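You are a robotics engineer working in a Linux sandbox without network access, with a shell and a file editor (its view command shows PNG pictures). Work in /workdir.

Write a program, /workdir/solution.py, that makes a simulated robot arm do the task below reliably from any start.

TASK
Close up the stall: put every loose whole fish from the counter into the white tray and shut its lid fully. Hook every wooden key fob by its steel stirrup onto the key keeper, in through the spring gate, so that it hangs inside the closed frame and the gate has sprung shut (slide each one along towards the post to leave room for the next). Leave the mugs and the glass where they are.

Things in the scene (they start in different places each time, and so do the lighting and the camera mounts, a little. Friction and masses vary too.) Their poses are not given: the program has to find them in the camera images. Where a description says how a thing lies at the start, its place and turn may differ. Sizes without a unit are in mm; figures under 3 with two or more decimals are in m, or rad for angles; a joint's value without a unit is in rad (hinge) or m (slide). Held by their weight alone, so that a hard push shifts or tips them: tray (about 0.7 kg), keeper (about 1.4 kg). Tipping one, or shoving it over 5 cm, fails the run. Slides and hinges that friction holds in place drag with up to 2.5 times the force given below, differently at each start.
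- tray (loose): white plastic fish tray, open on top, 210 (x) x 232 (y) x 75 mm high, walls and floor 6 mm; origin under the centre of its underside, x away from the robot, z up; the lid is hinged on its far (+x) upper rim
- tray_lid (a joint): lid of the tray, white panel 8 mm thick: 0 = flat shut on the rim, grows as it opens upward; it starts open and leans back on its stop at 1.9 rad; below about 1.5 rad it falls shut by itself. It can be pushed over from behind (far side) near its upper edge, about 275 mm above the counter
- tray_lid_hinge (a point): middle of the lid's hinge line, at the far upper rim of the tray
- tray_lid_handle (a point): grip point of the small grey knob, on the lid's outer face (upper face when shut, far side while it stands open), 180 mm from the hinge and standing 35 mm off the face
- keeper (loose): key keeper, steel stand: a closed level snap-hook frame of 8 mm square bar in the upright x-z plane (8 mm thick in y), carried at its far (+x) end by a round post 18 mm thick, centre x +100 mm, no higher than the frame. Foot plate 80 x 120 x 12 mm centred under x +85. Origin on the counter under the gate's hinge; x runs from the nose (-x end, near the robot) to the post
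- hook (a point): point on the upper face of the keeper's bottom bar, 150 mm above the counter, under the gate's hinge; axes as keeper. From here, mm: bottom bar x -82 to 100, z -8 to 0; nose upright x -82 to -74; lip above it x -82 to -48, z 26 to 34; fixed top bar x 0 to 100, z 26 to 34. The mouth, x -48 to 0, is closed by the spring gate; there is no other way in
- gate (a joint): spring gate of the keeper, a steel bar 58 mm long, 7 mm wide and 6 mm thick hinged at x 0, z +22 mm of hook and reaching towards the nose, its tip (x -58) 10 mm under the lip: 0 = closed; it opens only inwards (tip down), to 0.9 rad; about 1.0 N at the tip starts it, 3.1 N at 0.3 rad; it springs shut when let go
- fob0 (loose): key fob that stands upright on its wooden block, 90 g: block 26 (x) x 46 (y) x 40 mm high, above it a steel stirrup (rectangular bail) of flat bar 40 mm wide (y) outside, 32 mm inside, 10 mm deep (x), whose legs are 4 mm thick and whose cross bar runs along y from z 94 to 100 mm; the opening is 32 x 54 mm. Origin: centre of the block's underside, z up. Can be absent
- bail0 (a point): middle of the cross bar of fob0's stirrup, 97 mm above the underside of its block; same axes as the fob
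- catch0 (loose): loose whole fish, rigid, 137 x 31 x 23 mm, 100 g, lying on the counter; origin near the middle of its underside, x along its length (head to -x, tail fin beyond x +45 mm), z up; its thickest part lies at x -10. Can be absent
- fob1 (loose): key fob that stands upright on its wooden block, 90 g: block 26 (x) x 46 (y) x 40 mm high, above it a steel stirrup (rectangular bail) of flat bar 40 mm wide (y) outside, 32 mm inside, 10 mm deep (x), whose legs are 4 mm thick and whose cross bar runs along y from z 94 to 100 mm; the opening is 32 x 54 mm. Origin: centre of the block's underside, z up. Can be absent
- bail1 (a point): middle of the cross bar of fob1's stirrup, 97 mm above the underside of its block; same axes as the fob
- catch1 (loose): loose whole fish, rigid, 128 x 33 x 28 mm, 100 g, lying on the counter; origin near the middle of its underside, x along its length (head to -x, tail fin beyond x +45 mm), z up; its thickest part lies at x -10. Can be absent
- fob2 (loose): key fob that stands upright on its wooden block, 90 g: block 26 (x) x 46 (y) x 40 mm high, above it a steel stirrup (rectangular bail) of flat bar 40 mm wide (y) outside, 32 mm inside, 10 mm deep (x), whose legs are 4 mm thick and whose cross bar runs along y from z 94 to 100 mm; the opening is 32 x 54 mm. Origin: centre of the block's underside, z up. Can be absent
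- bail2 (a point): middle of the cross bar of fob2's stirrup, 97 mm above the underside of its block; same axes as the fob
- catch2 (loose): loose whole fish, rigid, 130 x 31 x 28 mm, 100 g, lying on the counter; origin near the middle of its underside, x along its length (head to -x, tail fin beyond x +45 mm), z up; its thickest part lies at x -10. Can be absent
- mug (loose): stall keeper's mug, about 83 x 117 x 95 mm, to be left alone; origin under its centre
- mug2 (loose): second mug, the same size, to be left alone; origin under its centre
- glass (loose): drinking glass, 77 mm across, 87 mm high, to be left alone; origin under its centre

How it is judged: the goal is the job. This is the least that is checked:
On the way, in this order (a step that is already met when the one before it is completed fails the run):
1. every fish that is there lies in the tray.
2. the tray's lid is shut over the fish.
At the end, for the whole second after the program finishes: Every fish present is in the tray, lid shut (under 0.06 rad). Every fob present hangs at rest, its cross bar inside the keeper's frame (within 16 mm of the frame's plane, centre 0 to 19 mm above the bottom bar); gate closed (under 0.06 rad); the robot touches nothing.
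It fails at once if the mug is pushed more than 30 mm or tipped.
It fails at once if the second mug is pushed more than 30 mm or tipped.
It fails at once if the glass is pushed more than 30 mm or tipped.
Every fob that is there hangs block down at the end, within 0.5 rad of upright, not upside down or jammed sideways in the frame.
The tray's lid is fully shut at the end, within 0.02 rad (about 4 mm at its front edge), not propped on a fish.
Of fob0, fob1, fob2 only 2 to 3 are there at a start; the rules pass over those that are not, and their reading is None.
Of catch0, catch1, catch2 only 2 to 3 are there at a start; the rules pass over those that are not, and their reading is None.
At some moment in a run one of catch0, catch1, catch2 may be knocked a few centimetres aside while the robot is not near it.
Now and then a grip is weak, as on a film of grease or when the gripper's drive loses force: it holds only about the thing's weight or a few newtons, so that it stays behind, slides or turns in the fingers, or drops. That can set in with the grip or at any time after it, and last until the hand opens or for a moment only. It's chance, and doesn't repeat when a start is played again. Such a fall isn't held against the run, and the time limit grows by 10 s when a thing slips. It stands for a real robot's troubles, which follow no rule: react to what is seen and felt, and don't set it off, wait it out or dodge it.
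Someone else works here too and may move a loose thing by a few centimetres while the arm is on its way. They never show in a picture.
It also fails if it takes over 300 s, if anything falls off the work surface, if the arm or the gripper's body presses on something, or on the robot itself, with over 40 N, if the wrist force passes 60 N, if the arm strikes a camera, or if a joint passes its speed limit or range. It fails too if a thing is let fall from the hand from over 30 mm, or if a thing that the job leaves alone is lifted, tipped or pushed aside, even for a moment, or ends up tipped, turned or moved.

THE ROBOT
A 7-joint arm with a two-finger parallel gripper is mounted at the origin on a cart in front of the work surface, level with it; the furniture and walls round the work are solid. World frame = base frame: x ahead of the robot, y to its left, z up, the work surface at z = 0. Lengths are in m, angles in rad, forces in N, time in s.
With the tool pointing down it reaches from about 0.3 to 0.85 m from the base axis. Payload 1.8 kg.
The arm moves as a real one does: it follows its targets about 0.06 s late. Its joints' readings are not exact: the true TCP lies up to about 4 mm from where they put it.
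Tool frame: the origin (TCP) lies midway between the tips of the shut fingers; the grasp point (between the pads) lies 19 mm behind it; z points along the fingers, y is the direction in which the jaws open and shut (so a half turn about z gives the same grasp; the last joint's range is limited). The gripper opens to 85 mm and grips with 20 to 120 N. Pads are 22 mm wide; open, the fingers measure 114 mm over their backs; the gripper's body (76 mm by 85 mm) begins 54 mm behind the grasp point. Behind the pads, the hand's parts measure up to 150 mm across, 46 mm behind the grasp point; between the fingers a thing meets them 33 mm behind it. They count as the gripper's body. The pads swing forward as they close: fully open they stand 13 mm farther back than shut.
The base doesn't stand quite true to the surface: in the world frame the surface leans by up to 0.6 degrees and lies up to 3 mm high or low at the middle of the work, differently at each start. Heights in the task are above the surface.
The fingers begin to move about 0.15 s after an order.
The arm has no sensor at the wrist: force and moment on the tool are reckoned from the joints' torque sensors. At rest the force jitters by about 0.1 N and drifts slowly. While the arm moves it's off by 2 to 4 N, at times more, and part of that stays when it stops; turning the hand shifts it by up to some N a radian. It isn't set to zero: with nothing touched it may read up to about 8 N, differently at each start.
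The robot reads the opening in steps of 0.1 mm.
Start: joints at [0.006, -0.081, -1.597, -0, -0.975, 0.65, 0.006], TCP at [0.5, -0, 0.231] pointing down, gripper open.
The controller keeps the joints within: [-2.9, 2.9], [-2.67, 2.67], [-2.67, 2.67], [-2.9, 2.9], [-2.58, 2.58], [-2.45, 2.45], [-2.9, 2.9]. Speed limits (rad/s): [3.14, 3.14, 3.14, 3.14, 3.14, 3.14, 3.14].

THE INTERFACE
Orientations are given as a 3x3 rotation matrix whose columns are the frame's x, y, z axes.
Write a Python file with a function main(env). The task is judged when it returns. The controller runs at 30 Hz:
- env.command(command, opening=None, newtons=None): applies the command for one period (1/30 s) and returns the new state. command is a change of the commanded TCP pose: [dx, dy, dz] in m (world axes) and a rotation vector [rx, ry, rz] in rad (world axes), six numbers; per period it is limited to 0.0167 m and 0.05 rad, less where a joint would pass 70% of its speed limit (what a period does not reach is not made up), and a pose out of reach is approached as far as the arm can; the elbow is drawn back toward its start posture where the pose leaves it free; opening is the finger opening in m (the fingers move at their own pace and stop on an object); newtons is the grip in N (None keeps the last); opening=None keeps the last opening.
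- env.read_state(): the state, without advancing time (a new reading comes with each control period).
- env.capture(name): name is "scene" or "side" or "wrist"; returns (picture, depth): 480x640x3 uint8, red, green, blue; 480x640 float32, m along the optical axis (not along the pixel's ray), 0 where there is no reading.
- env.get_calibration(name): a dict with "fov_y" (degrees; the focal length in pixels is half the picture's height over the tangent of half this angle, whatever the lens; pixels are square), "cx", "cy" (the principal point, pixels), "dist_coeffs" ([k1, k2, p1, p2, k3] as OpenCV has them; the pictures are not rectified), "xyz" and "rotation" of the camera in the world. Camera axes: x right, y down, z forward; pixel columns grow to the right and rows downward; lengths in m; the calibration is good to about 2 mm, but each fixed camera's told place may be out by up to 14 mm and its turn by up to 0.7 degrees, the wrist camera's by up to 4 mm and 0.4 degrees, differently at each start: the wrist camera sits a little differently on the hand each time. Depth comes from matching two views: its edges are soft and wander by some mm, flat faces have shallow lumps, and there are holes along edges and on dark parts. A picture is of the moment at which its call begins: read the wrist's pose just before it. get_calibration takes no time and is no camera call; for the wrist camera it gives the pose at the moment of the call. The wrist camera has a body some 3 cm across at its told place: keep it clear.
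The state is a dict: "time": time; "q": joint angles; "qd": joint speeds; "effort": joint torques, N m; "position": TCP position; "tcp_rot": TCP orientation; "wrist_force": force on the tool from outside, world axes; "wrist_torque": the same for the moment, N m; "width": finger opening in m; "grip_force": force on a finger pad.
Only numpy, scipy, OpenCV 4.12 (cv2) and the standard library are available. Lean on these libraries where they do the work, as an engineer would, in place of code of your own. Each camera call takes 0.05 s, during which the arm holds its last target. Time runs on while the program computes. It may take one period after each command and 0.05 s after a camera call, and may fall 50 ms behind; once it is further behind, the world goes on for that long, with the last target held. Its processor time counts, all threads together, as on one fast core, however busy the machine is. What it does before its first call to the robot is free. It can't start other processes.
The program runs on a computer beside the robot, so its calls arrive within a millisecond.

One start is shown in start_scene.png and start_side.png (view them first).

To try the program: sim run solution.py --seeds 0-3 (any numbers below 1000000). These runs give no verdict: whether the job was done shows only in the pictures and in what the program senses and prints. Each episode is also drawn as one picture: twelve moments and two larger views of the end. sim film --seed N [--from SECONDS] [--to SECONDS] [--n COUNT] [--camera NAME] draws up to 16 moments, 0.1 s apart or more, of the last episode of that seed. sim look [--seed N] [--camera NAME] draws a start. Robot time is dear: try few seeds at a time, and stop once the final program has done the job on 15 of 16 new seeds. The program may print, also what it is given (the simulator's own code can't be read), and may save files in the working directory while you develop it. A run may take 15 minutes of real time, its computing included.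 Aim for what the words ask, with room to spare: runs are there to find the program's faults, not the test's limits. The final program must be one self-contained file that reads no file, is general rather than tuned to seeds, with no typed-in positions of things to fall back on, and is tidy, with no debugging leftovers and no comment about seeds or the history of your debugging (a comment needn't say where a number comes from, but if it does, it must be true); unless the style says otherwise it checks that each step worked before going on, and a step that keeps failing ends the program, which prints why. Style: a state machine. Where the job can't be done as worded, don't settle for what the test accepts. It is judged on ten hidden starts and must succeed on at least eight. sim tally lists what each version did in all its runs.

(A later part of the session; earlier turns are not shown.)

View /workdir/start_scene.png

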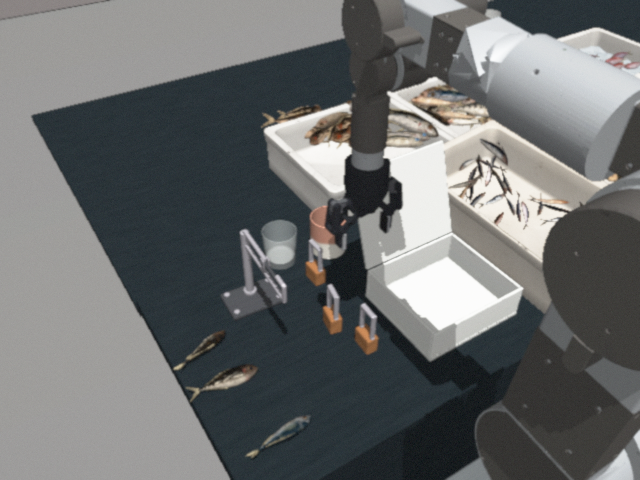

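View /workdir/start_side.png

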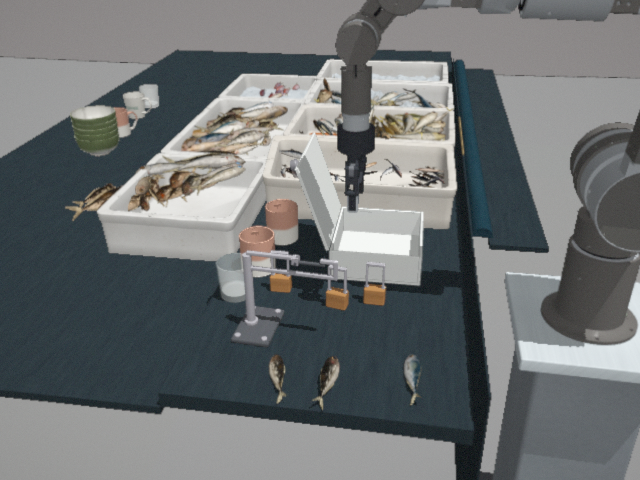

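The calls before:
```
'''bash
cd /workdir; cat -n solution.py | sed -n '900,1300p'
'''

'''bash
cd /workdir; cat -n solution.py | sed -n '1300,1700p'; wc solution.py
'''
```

```text
   900	        turns = np.linspace(start, goal, int(np.linalg.norm((goal - start)[3:]) / 0.15) + 2)
   901	        swept = underside(np.vstack([underside(shape @ tool_pose(turn).R.T) for turn in turns]))
   902	        grid = box(np.minimum(start, goal)[:2] - (150, 80), np.maximum(start, goal)[:2] + (30, 80), ROUTE_STEP)
   903	        grid = grid[loaded & (scene.inland[cells(grid)] > 40) & (np.linalg.norm(grid, axis=1) > REACH[0] + 15)]
   904	
   905	        def near_edge(xy):
   906	            return loaded * np.maximum(80 - scene.inland[cells(xy)], 0) / 10
   907	
   908	        for height in (*heights, 260, 310, 350):
   909	            height = max(height, min(start[2], goal[2]))
   910	            corners = space.route(swept, start[:2], goal[:2], height, grid, near_edge)
   911	            if corners is not None:
   912	                break
   913	        else:
   914	            raise StepFailed("there is no clear path")
   915	        path = np.vstack([start[:2], *corners])
   916	        along = np.r_[0, np.cumsum(np.linalg.norm(np.diff(path, axis=0), axis=1) + 1e-6)]
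   917	        stances = start + np.outer(along / along[-1], goal - start)
   918	        stances[:, :2], stances[:, 2] = path, height
   919	        stances[0, 2] = max(height, start[2])
   920	        if not loaded:
   921	            stances[-1, 2] = max(height, goal[2])
   922	        for stance in (*stances, goal):
   923	            if not np.allclose(stance, arm.stance, atol=0.01):
   924	                arm.move(stance, speed)
   925	
   926	    def best_stance(self, room, options, roomy, least):
   927	        """The best of the options (positions, yaw, tilt, penalties), or None if none has room.
   928	
   929	        room(turn, positions) gives the gaps round the hand; more than roomy earns nothing.
   930	        """
   931	        best = -np.inf, None
   932	        for positions, yaw, tilt, penalties in options:
   933	            positions, yaw = np.atleast_2d(positions), wrap(yaw)
   934	            gaps = room(tool_turn(yaw, tilt), positions)
   935	            scores = np.minimum(gaps, roomy) - penalties - abs((yaw, tilt) - self.arm.stance[3:]) @ (2, 10)
   936	            scores[(gaps < least) | ~reachable(positions, yaw, tilt)] = -np.inf
   937	            if scores.max() > best[0]:
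   938	                best = scores.max(), np.r_[positions[scores.argmax()], yaw, tilt]
   939	        return best[1]
   940	
   941	    def plan_grasp(self, options, openings, touchable=False):
   942	        """The best stance round the target, with the widest of the openings that has room."""
   943	        approach = Approach(self.scene, self.scene.on_thing(self.target) | touchable)
   944	        for opening in openings:
   945	            room = partial(approach.gaps_on_the_way, hand_shape(opening))
   946	            stance = self.best_stance(room, options, roomy=13, least=4)
   947	            if stance is not None:
   948	                self.arm.start_fingers(opening)
   949	                return stance
   950	        raise NoRoom("there is no room for the hand round the thing")
   951	
   952	    def look_again(self, find):
   953	        """Take a fresh look at the target, which may have been moved."""
   954	        self.look()
   955	        last = self.target.pose.p
   956	        near = [thing for thing in find() if np.linalg.norm(thing.pose.p - last) < 90]
   957	        if not near:
   958	            raise StepFailed("the thing is no longer where it was seen")
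   959	        self.target = min(near, key=lambda thing: np.linalg.norm(thing.pose.p - last))
   960	
   961	    def look_from_above(self, find):
   962	        x, y, _ = self.target.pose.p
   963	        self.arm.start_fingers(FULL_OPEN)
   964	        self.travel((x, y, 215, np.arctan2(y, x), 0))
   965	        self.look_again(find)
   966	
   967	    def hover(self, stance):
   968	        goal = backed_off(stance, HOVER)
   969	        self.travel(goal, (goal[2], 215))
   970	
   971	    def aim(self, find, plan):
   972	        """Hover over the target until a fresh look confirms the planned grasp."""
   973	        try:
   974	            stance = plan()
   975	        except NoRoom:
   976	            self.look_from_above(find)
   977	            stance = plan()
   978	        for _ in range(4):
   979	            self.hover(stance)
   980	            self.look_again(find)
   981	            aimed, stance = stance, plan()
   982	            if np.linalg.norm(stance[:3] - aimed[:3]) < 12 and abs(stance - aimed)[3:].max() < 0.15:
   983	                return stance
   984	        raise StepFailed("the thing's place does not settle")
   985	
   986	    def take(self, stance, widths, shape, lift):
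   987	        """Go in from the hover, grip the target, and draw it back and out from under the frame."""
   988	        arm, scene = self.arm, self.scene
   989	        self.surveyed = False
   990	        arm.move(backed_off(stance, 38), 150, max_force=12)
   991	        arm.move(stance, 60, max_force=10)
   992	        arm.settle(1.5)
   993	        arm.grip(*widths)
   994	        scene.forget(scene.on_thing(self.target))
   995	        self.load = arm.pose().inward(self.target.pose.outward(shape))
   996	        arm.move(backed_off(stance, lift), 80)
   997	        if not within(scene.keeper.inward(arm.pose().outward(self.load)), (NOSE_X - 10, -14), (POST_END_X, 14)).any():
   998	            return
   999	        held = np.vstack([hand_shape(arm.width()), self.load]) @ tool_turn(*stance[3:]).T
  1000	        shifts = box((-120, -120, 0), (120, 120, 0), 8)
  1001	        shifts = shifts[scene.free_space().gaps(held, arm.stance[:3] + shifts) >= 10]
  1002	        if not len(shifts):
  1003	            raise StepFailed("there is no way out from under the keeper")
  1004	        arm.move(arm.stance + (*min(shifts, key=np.linalg.norm), 0, 0), 80, max_force=10)
  1005	
  1006	    def let_go(self, opening, retreat=60):
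  1007	        self.arm.fingers(opening)
  1008	        self.load = self.grasp = None
  1009	        self.arm.move(backed_off(self.arm.stance, retreat), 150)
  1010	
  1011	    def put_down(self, yaws, tilt, roomy, next_hand=None):
  1012	        """Set the load on a free patch nearby; next_hand is the pose of its next grasp, tool frame."""
  1013	        arm, scene = self.arm, self.scene
  1014	        scene.forget(within(arm.pose().inward(scene.points), self.load.min(0) - 6, self.load.max(0) + 6))
  1015	        opening = min(arm.width() + 18, FULL_OPEN)
  1016	        height = 1.5 - (self.load @ tool_turn(0, tilt).T)[:, 2].min()
  1017	        positions = box((-240, -240, height), (240, 240, height), 16) + (*arm.stance[:2], 0)
  1018	        positions = positions[scene.inland[cells(positions)] > 65]
  1019	        in_tray = scene.over_tray(positions, 0) & scene.lid_open
  1020	        positions[in_tray, 2] += TRAY_WALL + 4
  1021	        distance = np.linalg.norm(positions[:, :2] - arm.stance[:2], axis=1)
  1022	        unseen = 1 - cv2.blur(scene.bare.astype(np.float32), (25, 25))[cells(positions)]
  1023	        penalties = distance / 10 + 20 * unseen * (~in_tray & (distance > 1))
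  1024	        space, shape = scene.free_space(), np.vstack([hand_shape(opening), self.load])
  1025	        if next_hand is not None:
  1026	            shape = np.vstack([shape, next_hand.outward(hand_shape(66))])
  1027	
  1028	        def room(turn, places):
  1029	            gaps = space.gaps(shape @ turn.T, places)
  1030	            if next_hand is not None:
  1031	                x_axis = turn @ next_hand.R[:, 0]
  1032	                gaps *= reachable(places, np.arctan2(x_axis[1], x_axis[0]), -np.arcsin(x_axis[2]))
  1033	            return gaps
  1034	
  1035	        stance = self.best_stance(room, [(positions, yaw, tilt, penalties) for yaw in yaws], roomy, least=5)
  1036	        if stance is None:
  1037	            raise StepFailed("there is no free place to put the load down")
  1038	        if not np.allclose(stance[[0, 1, 3, 4]], arm.stance[[0, 1, 3, 4]], atol=0.05):
  1039	            self.travel(raised(stance, 25), stance[2] + np.array([25, 60, 125]), 150)
  1040	        arm.lower_onto(stance[2])
  1041	        self.let_go(opening, 115 if abs(tilt) > 0.5 else 60)
  1042	
  1043	    # ------------------------------------------------------------ looking and deciding
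  1044	
  1045	    def calibrate(self):
  1046	        """Correct the camera's place on the hand, and level the frame to the counter."""
  1047	        arm = self.arm
  1048	        arm.start_fingers(FULL_OPEN)
  1049	        arm.move(np.r_[arm.stance[:2], SURVEY_STANCES[-1][2:]])
  1050	        arm.move(SURVEY_STANCES[-1])
  1051	        arm.settle(2)
  1052	        self.camera.calibrate()
  1053	        view = self.camera.look()
  1054	        counter = view.points[view.dark & (abs(view.points[:, 2]) < 15)]
  1055	        if len(counter) < 10000:
  1056	            raise StepFailed("the counter is not in view")
  1057	        slope_x, slope_y, height = fit_plane(counter[::20])
  1058	        arm.level = Pose(Rotation.from_rotvec((slope_y, -slope_x, 0)).as_matrix(), (0, 0, height)).inverse()
  1059	        arm.stance = np.r_[arm.level.outward(arm.sent.p), arm.stance[3:]]
  1060	        return State.SURVEY
  1061	
  1062	    def survey(self):
  1063	        """Map the whole work area anew."""
  1064	        arm, scene = self.arm, self.scene
  1065	        arm.start_fingers(FULL_OPEN)
  1066	        arm.move(raised(arm.stance, max(MAP_TOP + 20 - arm.stance[2], 0)))
  1067	        scene.clear()
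  1068	        for stance in SURVEY_STANCES[::1 if arm.stance[1] < 50 else -1]:
  1069	            arm.move(stance, 300)
  1070	            self.look()
  1071	        scene.find_edges()
  1072	        if scene.tray is not None:
  1073	            top = scene.points[scene.over_tray(scene.points, -20), 2]
  1074	            scene.lid_open = np.mean(top > TRAY_RIM) < 0.5
  1075	        if scene.lid_open:
  1076	            scene.tray = find_tray(scene.points, scene.tray) or scene.tray
  1077	        if scene.tray is None:
  1078	            raise StepFailed("the tray is not to be seen")
  1079	        keeper = find_keeper(scene.points[~scene.on_lid(scene.points)])
  1080	        if keeper is None:
  1081	            raise StepFailed("the keeper is not to be seen")
  1082	        scene.keeper = keeper
  1083	        if self.fob_count:
  1084	            self.view_keeper()
  1085	        self.fish_count = self.fish_count or len(scene.loose_fish())
  1086	        self.surveyed = True
  1087	        return State.CHOOSE
  1088	
  1089	    def view_keeper(self):
  1090	        """Measure the keeper and what hangs on it from close above."""
  1091	        keeper = self.scene.keeper
  1092	        self.arm.start_fingers(FULL_OPEN)
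  1093	        self.travel(np.r_[keeper.outward((25, 0, 125)), keeper.yaw, 0])
  1094	        view = self.look()
  1095	        keeper = find_keeper(view.points[view.in_tool[:, 2] > 20], keeper)
  1096	        if keeper is None:
  1097	            raise StepFailed("the keeper is not where it was seen")
  1098	        self.scene.keeper = keeper
  1099	        self.scene.bars = bars_on_keeper(view.points, keeper)
  1100	        return view
  1101	
  1102	    def choose(self):
  1103	        """Decide what comes next: fish, then the lid, then fobs."""
  1104	        scene = self.scene
  1105	        if scene.lid_open:
  1106	            fish = scene.loose_fish()
  1107	            if fish:
  1108	                self.target = min(fish, key=lambda one: one.pose.p[0])
  1109	                return State.PICK_FISH
  1110	            if not self.surveyed:
  1111	                return State.SURVEY
  1112	            if scene.fish_in_tray() < max(self.fish_count, 1) - 0.6:
  1113	                raise StepFailed("a fish is neither in the tray nor on the counter")
  1114	            return State.SHUT_LID
  1115	        if not self.fob_count:
  1116	            self.fob_count = len(scene.loose_fobs())
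  1117	            self.view_keeper()
  1118	        for k, (x, z) in enumerate(sorted(scene.bars, reverse=True)):
  1119	            if z > INSIDE_Z or x < FIRST_SLOT - k * SLOT_PITCH - 12:
  1120	                self.target = x, z
  1121	                return State.REGRIP_FOB
  1122	        fobs = scene.loose_fobs()
  1123	        if len(scene.bars) + sum(fob.posture is not Posture.ASKEW for fob in fobs) >= self.fob_count:
  1124	            fobs = [fob for fob in fobs if fob.posture is not Posture.ASKEW]
  1125	        if not fobs:
  1126	            return State.INSPECT if self.surveyed else State.SURVEY
  1127	        self.target = min(fobs, key=self.fob_order)
  1128	        return State.PICK_FOB if self.target.posture is Posture.STANDING else State.STAND_FOB
  1129	
  1130	    def fob_order(self, fob):
  1131	        """Nearest to the frame first, as it is in the way; but fallen ones farther out come last."""
  1132	        aside = abs(self.scene.keeper.inward(block_of(fob))[1])
  1133	        return aside > 45 and fob.posture is not Posture.STANDING, aside
  1134	
  1135	    def inspect(self):
  1136	        """Check the finished job, and wait clear of it while the fobs come to rest."""
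  1137	        if not gate_is_shut(self.view_keeper().points, self.scene.keeper):
  1138	            raise StepFailed("the gate is not shut")
  1139	        if sum(z < INSIDE_Z for _, z in self.scene.bars) < max(self.fob_count, 1):
  1140	            raise StepFailed("a fob is neither inside the frame nor on the counter")
  1141	        self.arm.wait(2)
  1142	        return State.DONE
  1143	
  1144	    def nudge(self):
  1145	        """Push a thing that cannot be grasped out into the open, low down, with the shut fingers."""
  1146	        arm, scene = self.arm, self.scene
  1147	        self.surveyed = False
  1148	        body = scene.points[scene.on_thing(self.target) & within(scene.points[:, 2:], (10,), (50,))]
  1149	        if isinstance(self.target, Fob):
  1150	            body = body[np.linalg.norm(body[:, :2] - block_of(self.target)[:2], axis=1) < 32]
  1151	        if len(body) < 30:
  1152	            raise StepFailed("the thing is no longer where it was seen")
  1153	        centre = np.r_[body[:, :2].mean(0), 0]
  1154	        outline = (body - centre) * (1, 1, 0) + (0, 0, 15)
  1155	        before, approach = Approach(scene, False), Approach(scene, scene.on_thing(self.target))
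  1156	        hand, best = hand_shape(0), (-np.inf, None, None)
  1157	        for heading in np.arange(-np.pi, np.pi, np.pi / 8):
  1158	            frame = upright(*centre, heading)
  1159	            ahead, aside, _ = frame.inward(body).T
  1160	            start = frame.outward((np.min(ahead[abs(aside) < 18], initial=-13) - 23, 0, 0))
  1161	            end = frame.outward((NUDGE_LENGTH, 0, 0))
  1162	            if scene.inland[cells(end)] < 70 or approach.below.gaps(outline, np.linspace(centre, end, 6)[1:]).min() < 4:
  1163	                continue
  1164	            gain = min(approach.above.gaps(np.array([[0, 0, 22]]), end)[0], 70)
  1165	            for side, lean in product((-1, 1), (0, 0.4, 0.75)):
  1166	                yaw, tilt = wrap(heading + np.pi * (side > 0)), side * lean
  1167	                turn = tool_turn(yaw, tilt)
  1168	                path = start + (0, 0, 7 + 8 * lean) + np.outer(np.linspace(0, NUDGE_LENGTH + 10, 5), frame.R[:, 0])
  1169	                score = gain - 10 * lean - abs(yaw - arm.stance[3])
  1170	                if (score > best[0] and reachable(path, yaw, tilt).all()
  1171	                        and before.gaps_on_the_way(hand, turn, path[:1])[0] >= 4
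  1172	                        and before.gaps_at(hand[hand[:, 2] < -50] @ turn.T, path[:1] + 10 * frame.R[:, 0])[0] >= 4
  1173	                        and approach.gaps_at(hand @ turn.T, path[1:]).min() >= 5):
  1174	                    best = score, np.r_[path[0], yaw, tilt], np.r_[path[-1], yaw, tilt]
  1175	        _, start, end = best
  1176	        if start is None:
  1177	            raise StepFailed("there is no way to push the thing clear")
  1178	        arm.start_fingers(0, 30)
  1179	        self.hover(start)
  1180	        arm.move(start, 80, max_force=10)
  1181	        arm.move(end, 50, max_force=10)
  1182	        arm.move(start, 120)
  1183	        arm.move(backed_off(start, HOVER), 150)
  1184	        return State.SURVEY
  1185	
  1186	    def recover(self):
  1187	        """Put down what is still held, and get the hand clear."""
  1188	        arm = self.arm
  1189	        arm.held_width = None
  1190	        arm.wait(0.3)
  1191	        if self.load is None or not arm.holds_something():
  1192	            closed = self.load is not None or arm.holds_something()
  1193	            self.let_go(min(arm.width() + 16, FULL_OPEN) if closed else arm.opening)
  1194	        elif self.is_threaded():
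  1195	            x, _, z = self.held_bar()
  1196	            support = 0 if z < INSIDE_Z + 1 else GATE_TOP if LIP_END_X + 5 < x < -10 else FRAME_TOP
  1197	            arm.lower_onto(arm.stance[2] - max(z - support - REST_Z, 0))
  1198	            self.let_go(58)
  1199	        elif self.grasp is not None:
  1200	            if within(self.held_bar()[None], (FAR_STAND_OFF + 10, -30, 0), (NOSE_X + 4, 30, 70))[0]:
  1201	                arm.move(self.stance_for(FAR_STAND_OFF, THREAD_Z), 100)
  1202	            self.put_down([arm.stance[3]], lean_of(self.grasp), roomy=6)
  1203	        else:
  1204	            self.put_down([arm.stance[3]], arm.stance[4], roomy=6)
  1205	        return State.SURVEY
  1206	
  1207	    # ------------------------------------------------------------ fish and lid
  1208	
  1209	    def plan_fish_grasp(self):
  1210	        """Across the fish's middle; a little along it, or leaning, where the hand needs the room."""
  1211	        fish, shifts = self.target, np.array([0, -8, 8, -16, 16])
  1212	        tips = fish.pose.outward(np.c_[shifts, 0 * shifts, np.full(len(shifts), max(fish.top - 24, 4))])
  1213	        options = []
  1214	        for yaw in fish.pose.yaw + np.array([0, np.pi]):
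  1215	            for tilt in (0, -0.25, 0.25, -0.5, 0.5):
  1216	                leaning = tips + tool_turn(yaw, tilt)[:, 2] * (10, 10, 0) + (0, 0, 8 * abs(tilt))
  1217	                options.append((leaning, yaw, tilt, 0.8 * abs(shifts) + 24 * abs(tilt)))
  1218	        try:
  1219	            return self.plan_grasp(options, (56, 42))
  1220	        except NoRoom:
  1221	            return self.plan_tail_grasp()
  1222	
  1223	    def plan_tail_grasp(self):
  1224	        """For a fish that lies against another: towards the tail, where a finger fits between them."""
  1225	        fish, points, opening = self.target, self.scene.points, 38
  1226	        spots = box((TAIL_GRASP, -10, 4), (TAIL_GRASP + 16, 10, 4), 2)
  1227	        tips, turn = fish.pose.outward(spots), tool_turn(fish.pose.yaw, 0)
  1228	        hand = hand_shape(opening)
  1229	        fingertips, jaws = hand[hand[:, 2] > -12], box((-11, -opening / 2, 0), (11, opening / 2, 0), CELL)
  1230	        neighbours = points[abs(fish.pose.inward(points)[:, 1]) > 17]
  1231	
  1232	        def bulk(shape, among):
  1233	            return np.maximum(height_map(among)[cells(tips[:, None] + underside(shape @ turn.T))] - 6, 0).mean(1)
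  1234	
  1235	        penalties = 4 * bulk(fingertips, points) + 20 * bulk(jaws, neighbours) + 0.15 * spots[:, 0]
  1236	        best = np.argsort(penalties)[:6]
  1237	        options = [(tips[best] + (0, 0, 8 * abs(tilt)), yaw, tilt, penalties[best] + 24 * abs(tilt))
  1238	                   for yaw in fish.pose.yaw + np.array([0, np.pi]) for tilt in (0, -0.25, 0.25)]
  1239	        return self.plan_grasp(options, (opening,), touchable=points[:, 2] < 36)
  1240	
  1241	    def pick_fish(self):
  1242	        arm, scene = self.arm, self.scene
  1243	        stance = self.aim(scene.loose_fish, self.plan_fish_grasp)
  1244	        fish = self.target
  1245	        self.back_depth = back_depth(tool_pose(stance).inward(scene.points[scene.on_thing(fish)]))
  1246	        by_the_tail = fish.pose.inward(stance[:3])[0] > TAIL_GRASP - 1
  1247	        if by_the_tail:
  1248	            # Closing draws the fish in line with the jaws, away from its neighbour.
  1249	            aside = fish.pose.inward(stance[:3])[1]
  1250	            self.target = Fish(fish.pose @ upright(0, aside / 2, 0, 0), fish.top)
  1251	        self.take(stance, (6 if by_the_tail else 16, 44), FISH_SHAPE + (0, 0, max(fish.top - 28, 0)), lift=45)
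  1252	        if by_the_tail:
  1253	            self.put_down([arm.stance[3]], arm.stance[4], roomy=30)
  1254	            return State.SURVEY
  1255	        if self.fish_has_turned(self.look()):
  1256	            raise StepFailed("the fish has turned in the fingers")
  1257	        return State.STOW_FISH
  1258	
  1259	    def fish_has_turned(self, view):
  1260	        """Whether the held fish no longer lies as it was gripped; if so, allow for it hanging lower."""
  1261	        sag = min(2.5 * abs(back_depth(view.in_tool) - self.back_depth), 45)
  1262	        if sag > 18:
  1263	            self.load = np.vstack([self.load, self.load + (0, 0, sag)])
  1264	        return sag > 18
  1265	
  1266	    def plan_fish_place(self):
  1267	        """A stance that lays the fish low in the tray, and towards a corner to leave room."""
  1268	        tray, tilt = self.scene.tray, self.arm.stance[4]
  1269	        below = -(self.load @ tool_turn(0, tilt).T)[:, 2].min()
  1270	        spots = box((-56, -64, TRAY_WALL + below), (56, 64, TRAY_WALL + below), 4)
  1271	        central = -np.linalg.norm(spots[:, :2], axis=1) / 15
  1272	        shape, space = np.vstack([hand_shape(self.arm.width() + 10), self.load]), self.scene.free_space()
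  1273	        for drop in (5, 11, 17, 23, 32):
  1274	            options = [(tray.outward(spots + (0, 0, drop)), tray.yaw + quarter * np.pi / 2, tilt, central)
  1275	                       for quarter in range(4)]
  1276	            stance = self.best_stance(lambda turn, at: space.gaps(shape @ turn.T, at), options, roomy=9, least=4)
  1277	            if stance is not None:
  1278	                return stance
  1279	        raise StepFailed("there is no room for the fish in the tray")
  1280	
  1281	    def stow_fish(self):
  1282	        arm, scene = self.arm, self.scene
  1283	        before, stance = scene.fish_in_tray(), self.plan_fish_place()
  1284	        self.travel(raised(stance, TRAY_RIM + 20), (stance[2] + TRAY_RIM + 20, 140, 225), 200)
  1285	        view = self.look()
  1286	        turned = self.fish_has_turned(view)
  1287	        tray = find_tray(view.points[view.in_tool[:, 2] > 15], scene.tray) or scene.tray
  1288	        if np.linalg.norm(tray.p - scene.tray.p) > 8 or turned:
  1289	            scene.tray = tray
  1290	            arm.move(raised(arm.stance, 40))
  1291	        stance = self.plan_fish_place()
  1292	        self.travel(np.r_[stance[:2], arm.stance[2], stance[3:]], (arm.stance[2], 140))
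  1293	        arm.move(raised(stance, 30), 120, max_force=12)
  1294	        arm.lower_onto(stance[2])
  1295	        arm.fingers(arm.width() + 10)
  1296	        self.load = None
  1297	        arm.move(raised(arm.stance, 90), 200)
  1298	        arm.start_fingers(FULL_OPEN)
  1299	        self.travel(np.r_[scene.tray.outward((0, 0, 260)), stance[3], 0])
  1300	        self.look()
```

```text
  1300	        self.look()
  1301	        scene.tray = find_tray(scene.points, scene.tray) or scene.tray
  1302	        if scene.fish_in_tray() < before + 0.4:
  1303	            raise StepFailed("the fish is not in the tray")
  1304	        return State.CHOOSE
  1305	
  1306	    def shut_lid(self):
  1307	        """Push the lid over from behind, beside its knob, and check that it lies flat."""
  1308	        arm, scene = self.arm, self.scene
  1309	        self.surveyed = False
  1310	        arm.start_fingers(0, 30)
  1311	
  1312	        def stance(x, z):
  1313	            return np.r_[scene.tray.outward((TRAY_HALF[0] + x, 55, z)), scene.tray.yaw, 0]
  1314	
  1315	        arm.move(stance(-40, 350), 300)
  1316	        self.look()
  1317	        scene.tray = find_tray(scene.points, scene.tray) or scene.tray
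  1318	        behind = 45 - LID_LENGTH * np.cos(LID_OPEN)
  1319	        arm.move(stance(behind, 330))
  1320	        arm.move(stance(behind, 256), 120, max_force=12)
  1321	        arm.move(stance(-40, 258), 90)
  1322	        arm.wait(0.5)
  1323	        arm.start_fingers(FULL_OPEN)
  1324	        arm.move(np.r_[scene.tray.outward((30, 0, 300)), scene.tray.yaw, 0])
  1325	        lid = scene.tray.inward(self.look().points)
  1326	        lid = lid[within(lid, (-85, -95, TRAY_RIM), (85, 95, TRAY_RIM + 60))]
  1327	        if len(lid) < 5000:
  1328	            raise StepFailed("the lid did not fall")
  1329	        slope, _, height = fit_plane(lid[::10])
  1330	        if slope < -0.018 or height > TRAY_RIM + LID_THICKNESS + 5:
  1331	            raise GiveUp("the lid does not lie flat on the rim")
  1332	        return State.SURVEY
  1333	
  1334	    # ------------------------------------------------------------ fobs
  1335	
  1336	    def plan_fob_grasp(self):
  1337	        """Pads on the outsides of the stirrup's legs, so that the fingers can straddle the frame."""
  1338	        if self.target.posture is not Posture.STANDING:
  1339	            raise StepFailed("the fob has fallen over")
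  1340	        bar = self.target.pose
  1341	        return self.plan_grasp([(bar.p + (BAR_GRIP_DEPTH - 15 * abs(tilt)) * tool_turn(yaw, tilt)[:, 2], yaw, tilt, 30 * abs(tilt))
  1342	                                for yaw in (bar.yaw, bar.yaw + np.pi) for tilt in (0, -0.2, 0.2, -0.35, 0.35)], (62, 52))
  1343	
  1344	    def check_grasp(self):
  1345	        """Measure the fob in the hand; it must sit well enough in the fingers to be worked with."""
  1346	        view = self.look()
  1347	        self.grasp = fob_in_hand(view, lean_of(self.grasp))
  1348	        self.load = self.grasp.outward(FOB_SHAPE)
  1349	        x, _, z = self.grasp.p
  1350	        if abs(x) > 7 or not -BAR_GRIP_DEPTH - 6 < z < -11 or abs(lean_of(self.grasp)) > 0.45:
  1351	            raise StepFailed("the fob has shifted in the fingers")
  1352	        return view
  1353	
  1354	    def pick_fob(self):
  1355	        stance = self.aim(self.scene.loose_fobs, self.plan_fob_grasp)
  1356	        self.take(stance, (35, 45), FOB_SHAPE, lift=22)
  1357	        self.grasp = tool_pose(stance).inverse() @ self.target.pose
  1358	        self.check_grasp()
  1359	        return State.BRING_FOB
  1360	
  1361	    def plan_block_grasp(self):
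  1362	        """Pads on a fallen fob's block; best with the hand leaning well over the stirrup."""
  1363	        fob, options = self.target.pose, []
  1364	        heading = np.arctan2(fob.R[1, 2], fob.R[0, 2])
  1365	        for side, yaw in ((1, heading), (-1, heading + np.pi)):
  1366	            for lean in (STANDING_LEAN, STANDING_LEAN - 0.15, 0.35, 0.15, 0, -0.15, -0.35, -0.55):
  1367	                tip = block_of(self.target) + 9 * tool_turn(yaw, side * lean)[:, 2]
  1368	                tip[2] = max(tip[2], 4 + 10 * abs(lean))
  1369	                options.append((tip, yaw, side * lean, 25 * (STANDING_LEAN - lean) if lean > 0.5 else 30 + 10 * abs(lean)))
  1370	        width = 26 if fob.p[2] > 19 + 77 * fob.R[2, 2] else 46      # on its side, or flat
  1371	        return self.plan_grasp(options, (width + 20, width + 11))
  1372	
  1373	    def stand_fob(self):
  1374	        """Pick a fallen fob up by its block, turn it upright and set it down again.
  1375	
  1376	        Where the hand cannot lean over it far enough for that, it is first laid somewhere better.
  1377	        """
  1378	        self.look_from_above(self.scene.loose_fobs)
  1379	        if self.target.posture is Posture.STANDING:
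  1380	            return State.CHOOSE
  1381	        if self.target.posture is Posture.ASKEW:
  1382	            raise NoRoom("the fob leans on something")
  1383	        stance = self.plan_block_grasp()
  1384	        self.hover(stance)
  1385	        self.take(stance, (22, 52), FOB_SHAPE, lift=40)
  1386	        grasp = tool_pose(stance).inverse() @ self.target.pose
  1387	        tilt, yaws = lean_of(grasp), np.arange(-2.5, 3, 0.5)
  1388	        if abs(tilt) < 1.05:
  1389	            self.put_down(yaws, tilt, 30, grasp @ tool_pose((0, 0, -BAR_GRIP_DEPTH, 0, 0)))
  1390	        else:
  1391	            leaning = tool_pose((0, 0, 6, 0, -np.sign(tilt) * STANDING_LEAN))
  1392	            self.put_down(yaws, stance[4], 30, tool_pose((0, 0, 0, 0, stance[4])).inverse() @ leaning)
  1393	        return State.SURVEY
  1394	
  1395	    def held_bar(self):
  1396	        return self.scene.keeper.inward(self.arm.pose().outward(self.grasp.p))
  1397	
  1398	    def is_threaded(self):
  1399	        return self.grasp is not None and within(self.held_bar()[None], (NOSE_X + 3, -16, -5), (100, 16, 60))[0]
  1400	
  1401	    def stance_for(self, x, z):
  1402	        """The stance that holds the fob upright with its cross bar at (x, z) of the keeper."""
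  1403	        keeper, tilt = self.scene.keeper, lean_of(self.grasp)
  1404	        offset = tool_turn(keeper.yaw, tilt) @ self.grasp.p
  1405	        return np.r_[keeper.outward((x, 0, z)) - offset, keeper.yaw, tilt]
  1406	
  1407	    def guide(self, x, z, speed):
  1408	        self.arm.move(self.stance_for(x, z), speed, max_force=11)
  1409	        self.arm.settle()
  1410	
  1411	    def track_keeper(self, view):
  1412	        """Measure the keeper again, in the picture that shows the held fob; how far off it was."""
  1413	        clear = (view.in_tool[:, 2] > -45) & (abs(view.in_tool[:, 0] - self.grasp.p[0]) > 16)
  1414	        keeper = find_keeper(view.points[clear], self.scene.keeper)
  1415	        if keeper is None:
  1416	            return np.inf
  1417	        nose = (NOSE_X, 0, 0)
  1418	        shift = np.linalg.norm(keeper.outward(nose) - self.scene.keeper.outward(nose))
  1419	        self.scene.keeper = keeper
  1420	        return shift
  1421	
  1422	    def bring_fob(self):
  1423	        """Carry the fob low to the nose, line it up, and thread the stirrup over the lip."""
  1424	        low = self.arm.stance[2]
  1425	        self.travel(self.stance_for(FAR_STAND_OFF, THREAD_Z), low + np.array([0, 30, 95, 125]), 130)
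  1426	        self.track_keeper(self.check_grasp())
  1427	        for _ in range(4):
  1428	            self.guide(NEAR_STAND_OFF, THREAD_Z, 100)
  1429	            if self.track_keeper(self.check_grasp()) < 5:
  1430	                break
  1431	        else:
  1432	            raise StepFailed("the keeper's nose cannot be lined up")
  1433	        self.guide(NOSE_X - 20, THREAD_Z, 60)
  1434	        self.guide(MOUTH_X, THREAD_Z, 50)
  1435	        return State.PRESS_GATE
  1436	
  1437	    def regrip_fob(self):
  1438	        """Take hold of a fob that was left part of the way on the keeper, and go on from there."""
  1439	        arm, keeper = self.arm, self.scene.keeper
  1440	        self.surveyed = False
  1441	        x, z = self.target
  1442	        stance = np.r_[keeper.outward((x, 0, z - BAR_GRIP_DEPTH + 2)), keeper.yaw, 0]
  1443	        arm.start_fingers(74)
  1444	        self.travel(raised(stance, 70))
  1445	        arm.move(stance, 60, max_force=10)
  1446	        arm.settle()
  1447	        arm.grip(35, 45)
  1448	        self.scene.bars.remove(self.target)
  1449	        self.grasp = arm.pose().inverse() @ keeper @ upright(x, 0, z, 0)
  1450	        self.load = self.grasp.outward(FOB_SHAPE)
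  1451	        view = self.check_grasp()
  1452	        if z < INSIDE_Z and (x > -50 or gate_is_shut(view.points, keeper)):
  1453	            return State.HANG_FOB
  1454	        if z < 26 and x < LIP_END_X + 4:
  1455	            return State.LATCH
  1456	        self.guide(x, max(z + 2, THREAD_Z - 2), 30)
  1457	        self.guide(MOUTH_X, THREAD_Z - 2, 50)
  1458	        return State.PRESS_GATE
  1459	
  1460	    def press_gate(self):
  1461	        """Press the gate down with the cross bar until that is below the lip."""
  1462	        self.check_grasp()
  1463	        self.guide(MOUTH_X, PRESSED_Z, 25)
  1464	        self.check_grasp()
  1465	        if self.held_bar()[2] > PRESSED_Z + 2:
  1466	            self.guide(MOUTH_X, PRESSED_Z, 15)
  1467	            self.check_grasp()
  1468	        if self.held_bar()[2] > PRESSED_Z + 2.5:
  1469	            raise StepFailed("the cross bar did not get below the lip")
  1470	        return State.LATCH
  1471	
  1472	    def latch(self):
  1473	        """Draw the cross bar under the lip and off the gate's tip, so that the gate springs shut."""
  1474	        for further in (0, 1.5, 3):
  1475	            self.guide(LATCH_X - further, LATCH_Z, 25)
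  1476	            view = self.check_grasp()
  1477	            if gate_is_shut(view.points, self.scene.keeper) and self.held_bar()[2] < GATE_TOP - 6:
  1478	                return State.HANG_FOB
  1479	        raise StepFailed("the gate did not spring shut")
  1480	
  1481	    def hang_fob(self):
  1482	        """Slide the fob along under the gate towards the post, and leave it hanging there."""
  1483	        x = self.held_bar()[0]
  1484	        slot = min([FIRST_SLOT] + [other - SLOT_PITCH for other, _ in self.scene.bars if other > x])
  1485	        expected = len(self.scene.bars) + 1
  1486	        self.guide(max(x, LATCH_X), SLIDE_Z, 25)
  1487	        self.guide(slot, SLIDE_Z, 60)
  1488	        self.arm.lower_onto(self.stance_for(slot, REST_Z)[2])
  1489	        self.let_go(58)
  1490	        view = self.view_keeper()
  1491	        if len(self.scene.bars) < expected or not gate_is_shut(view.points, self.scene.keeper):
  1492	            raise StepFailed("the fob is not hanging inside the shut frame")
  1493	        return State.CHOOSE
  1494	
  1495	
  1496	def main(env):
  1497	    cv2.setNumThreads(1)
  1498	    Job(env).run()
 1498  8093 70702 solution.py
```

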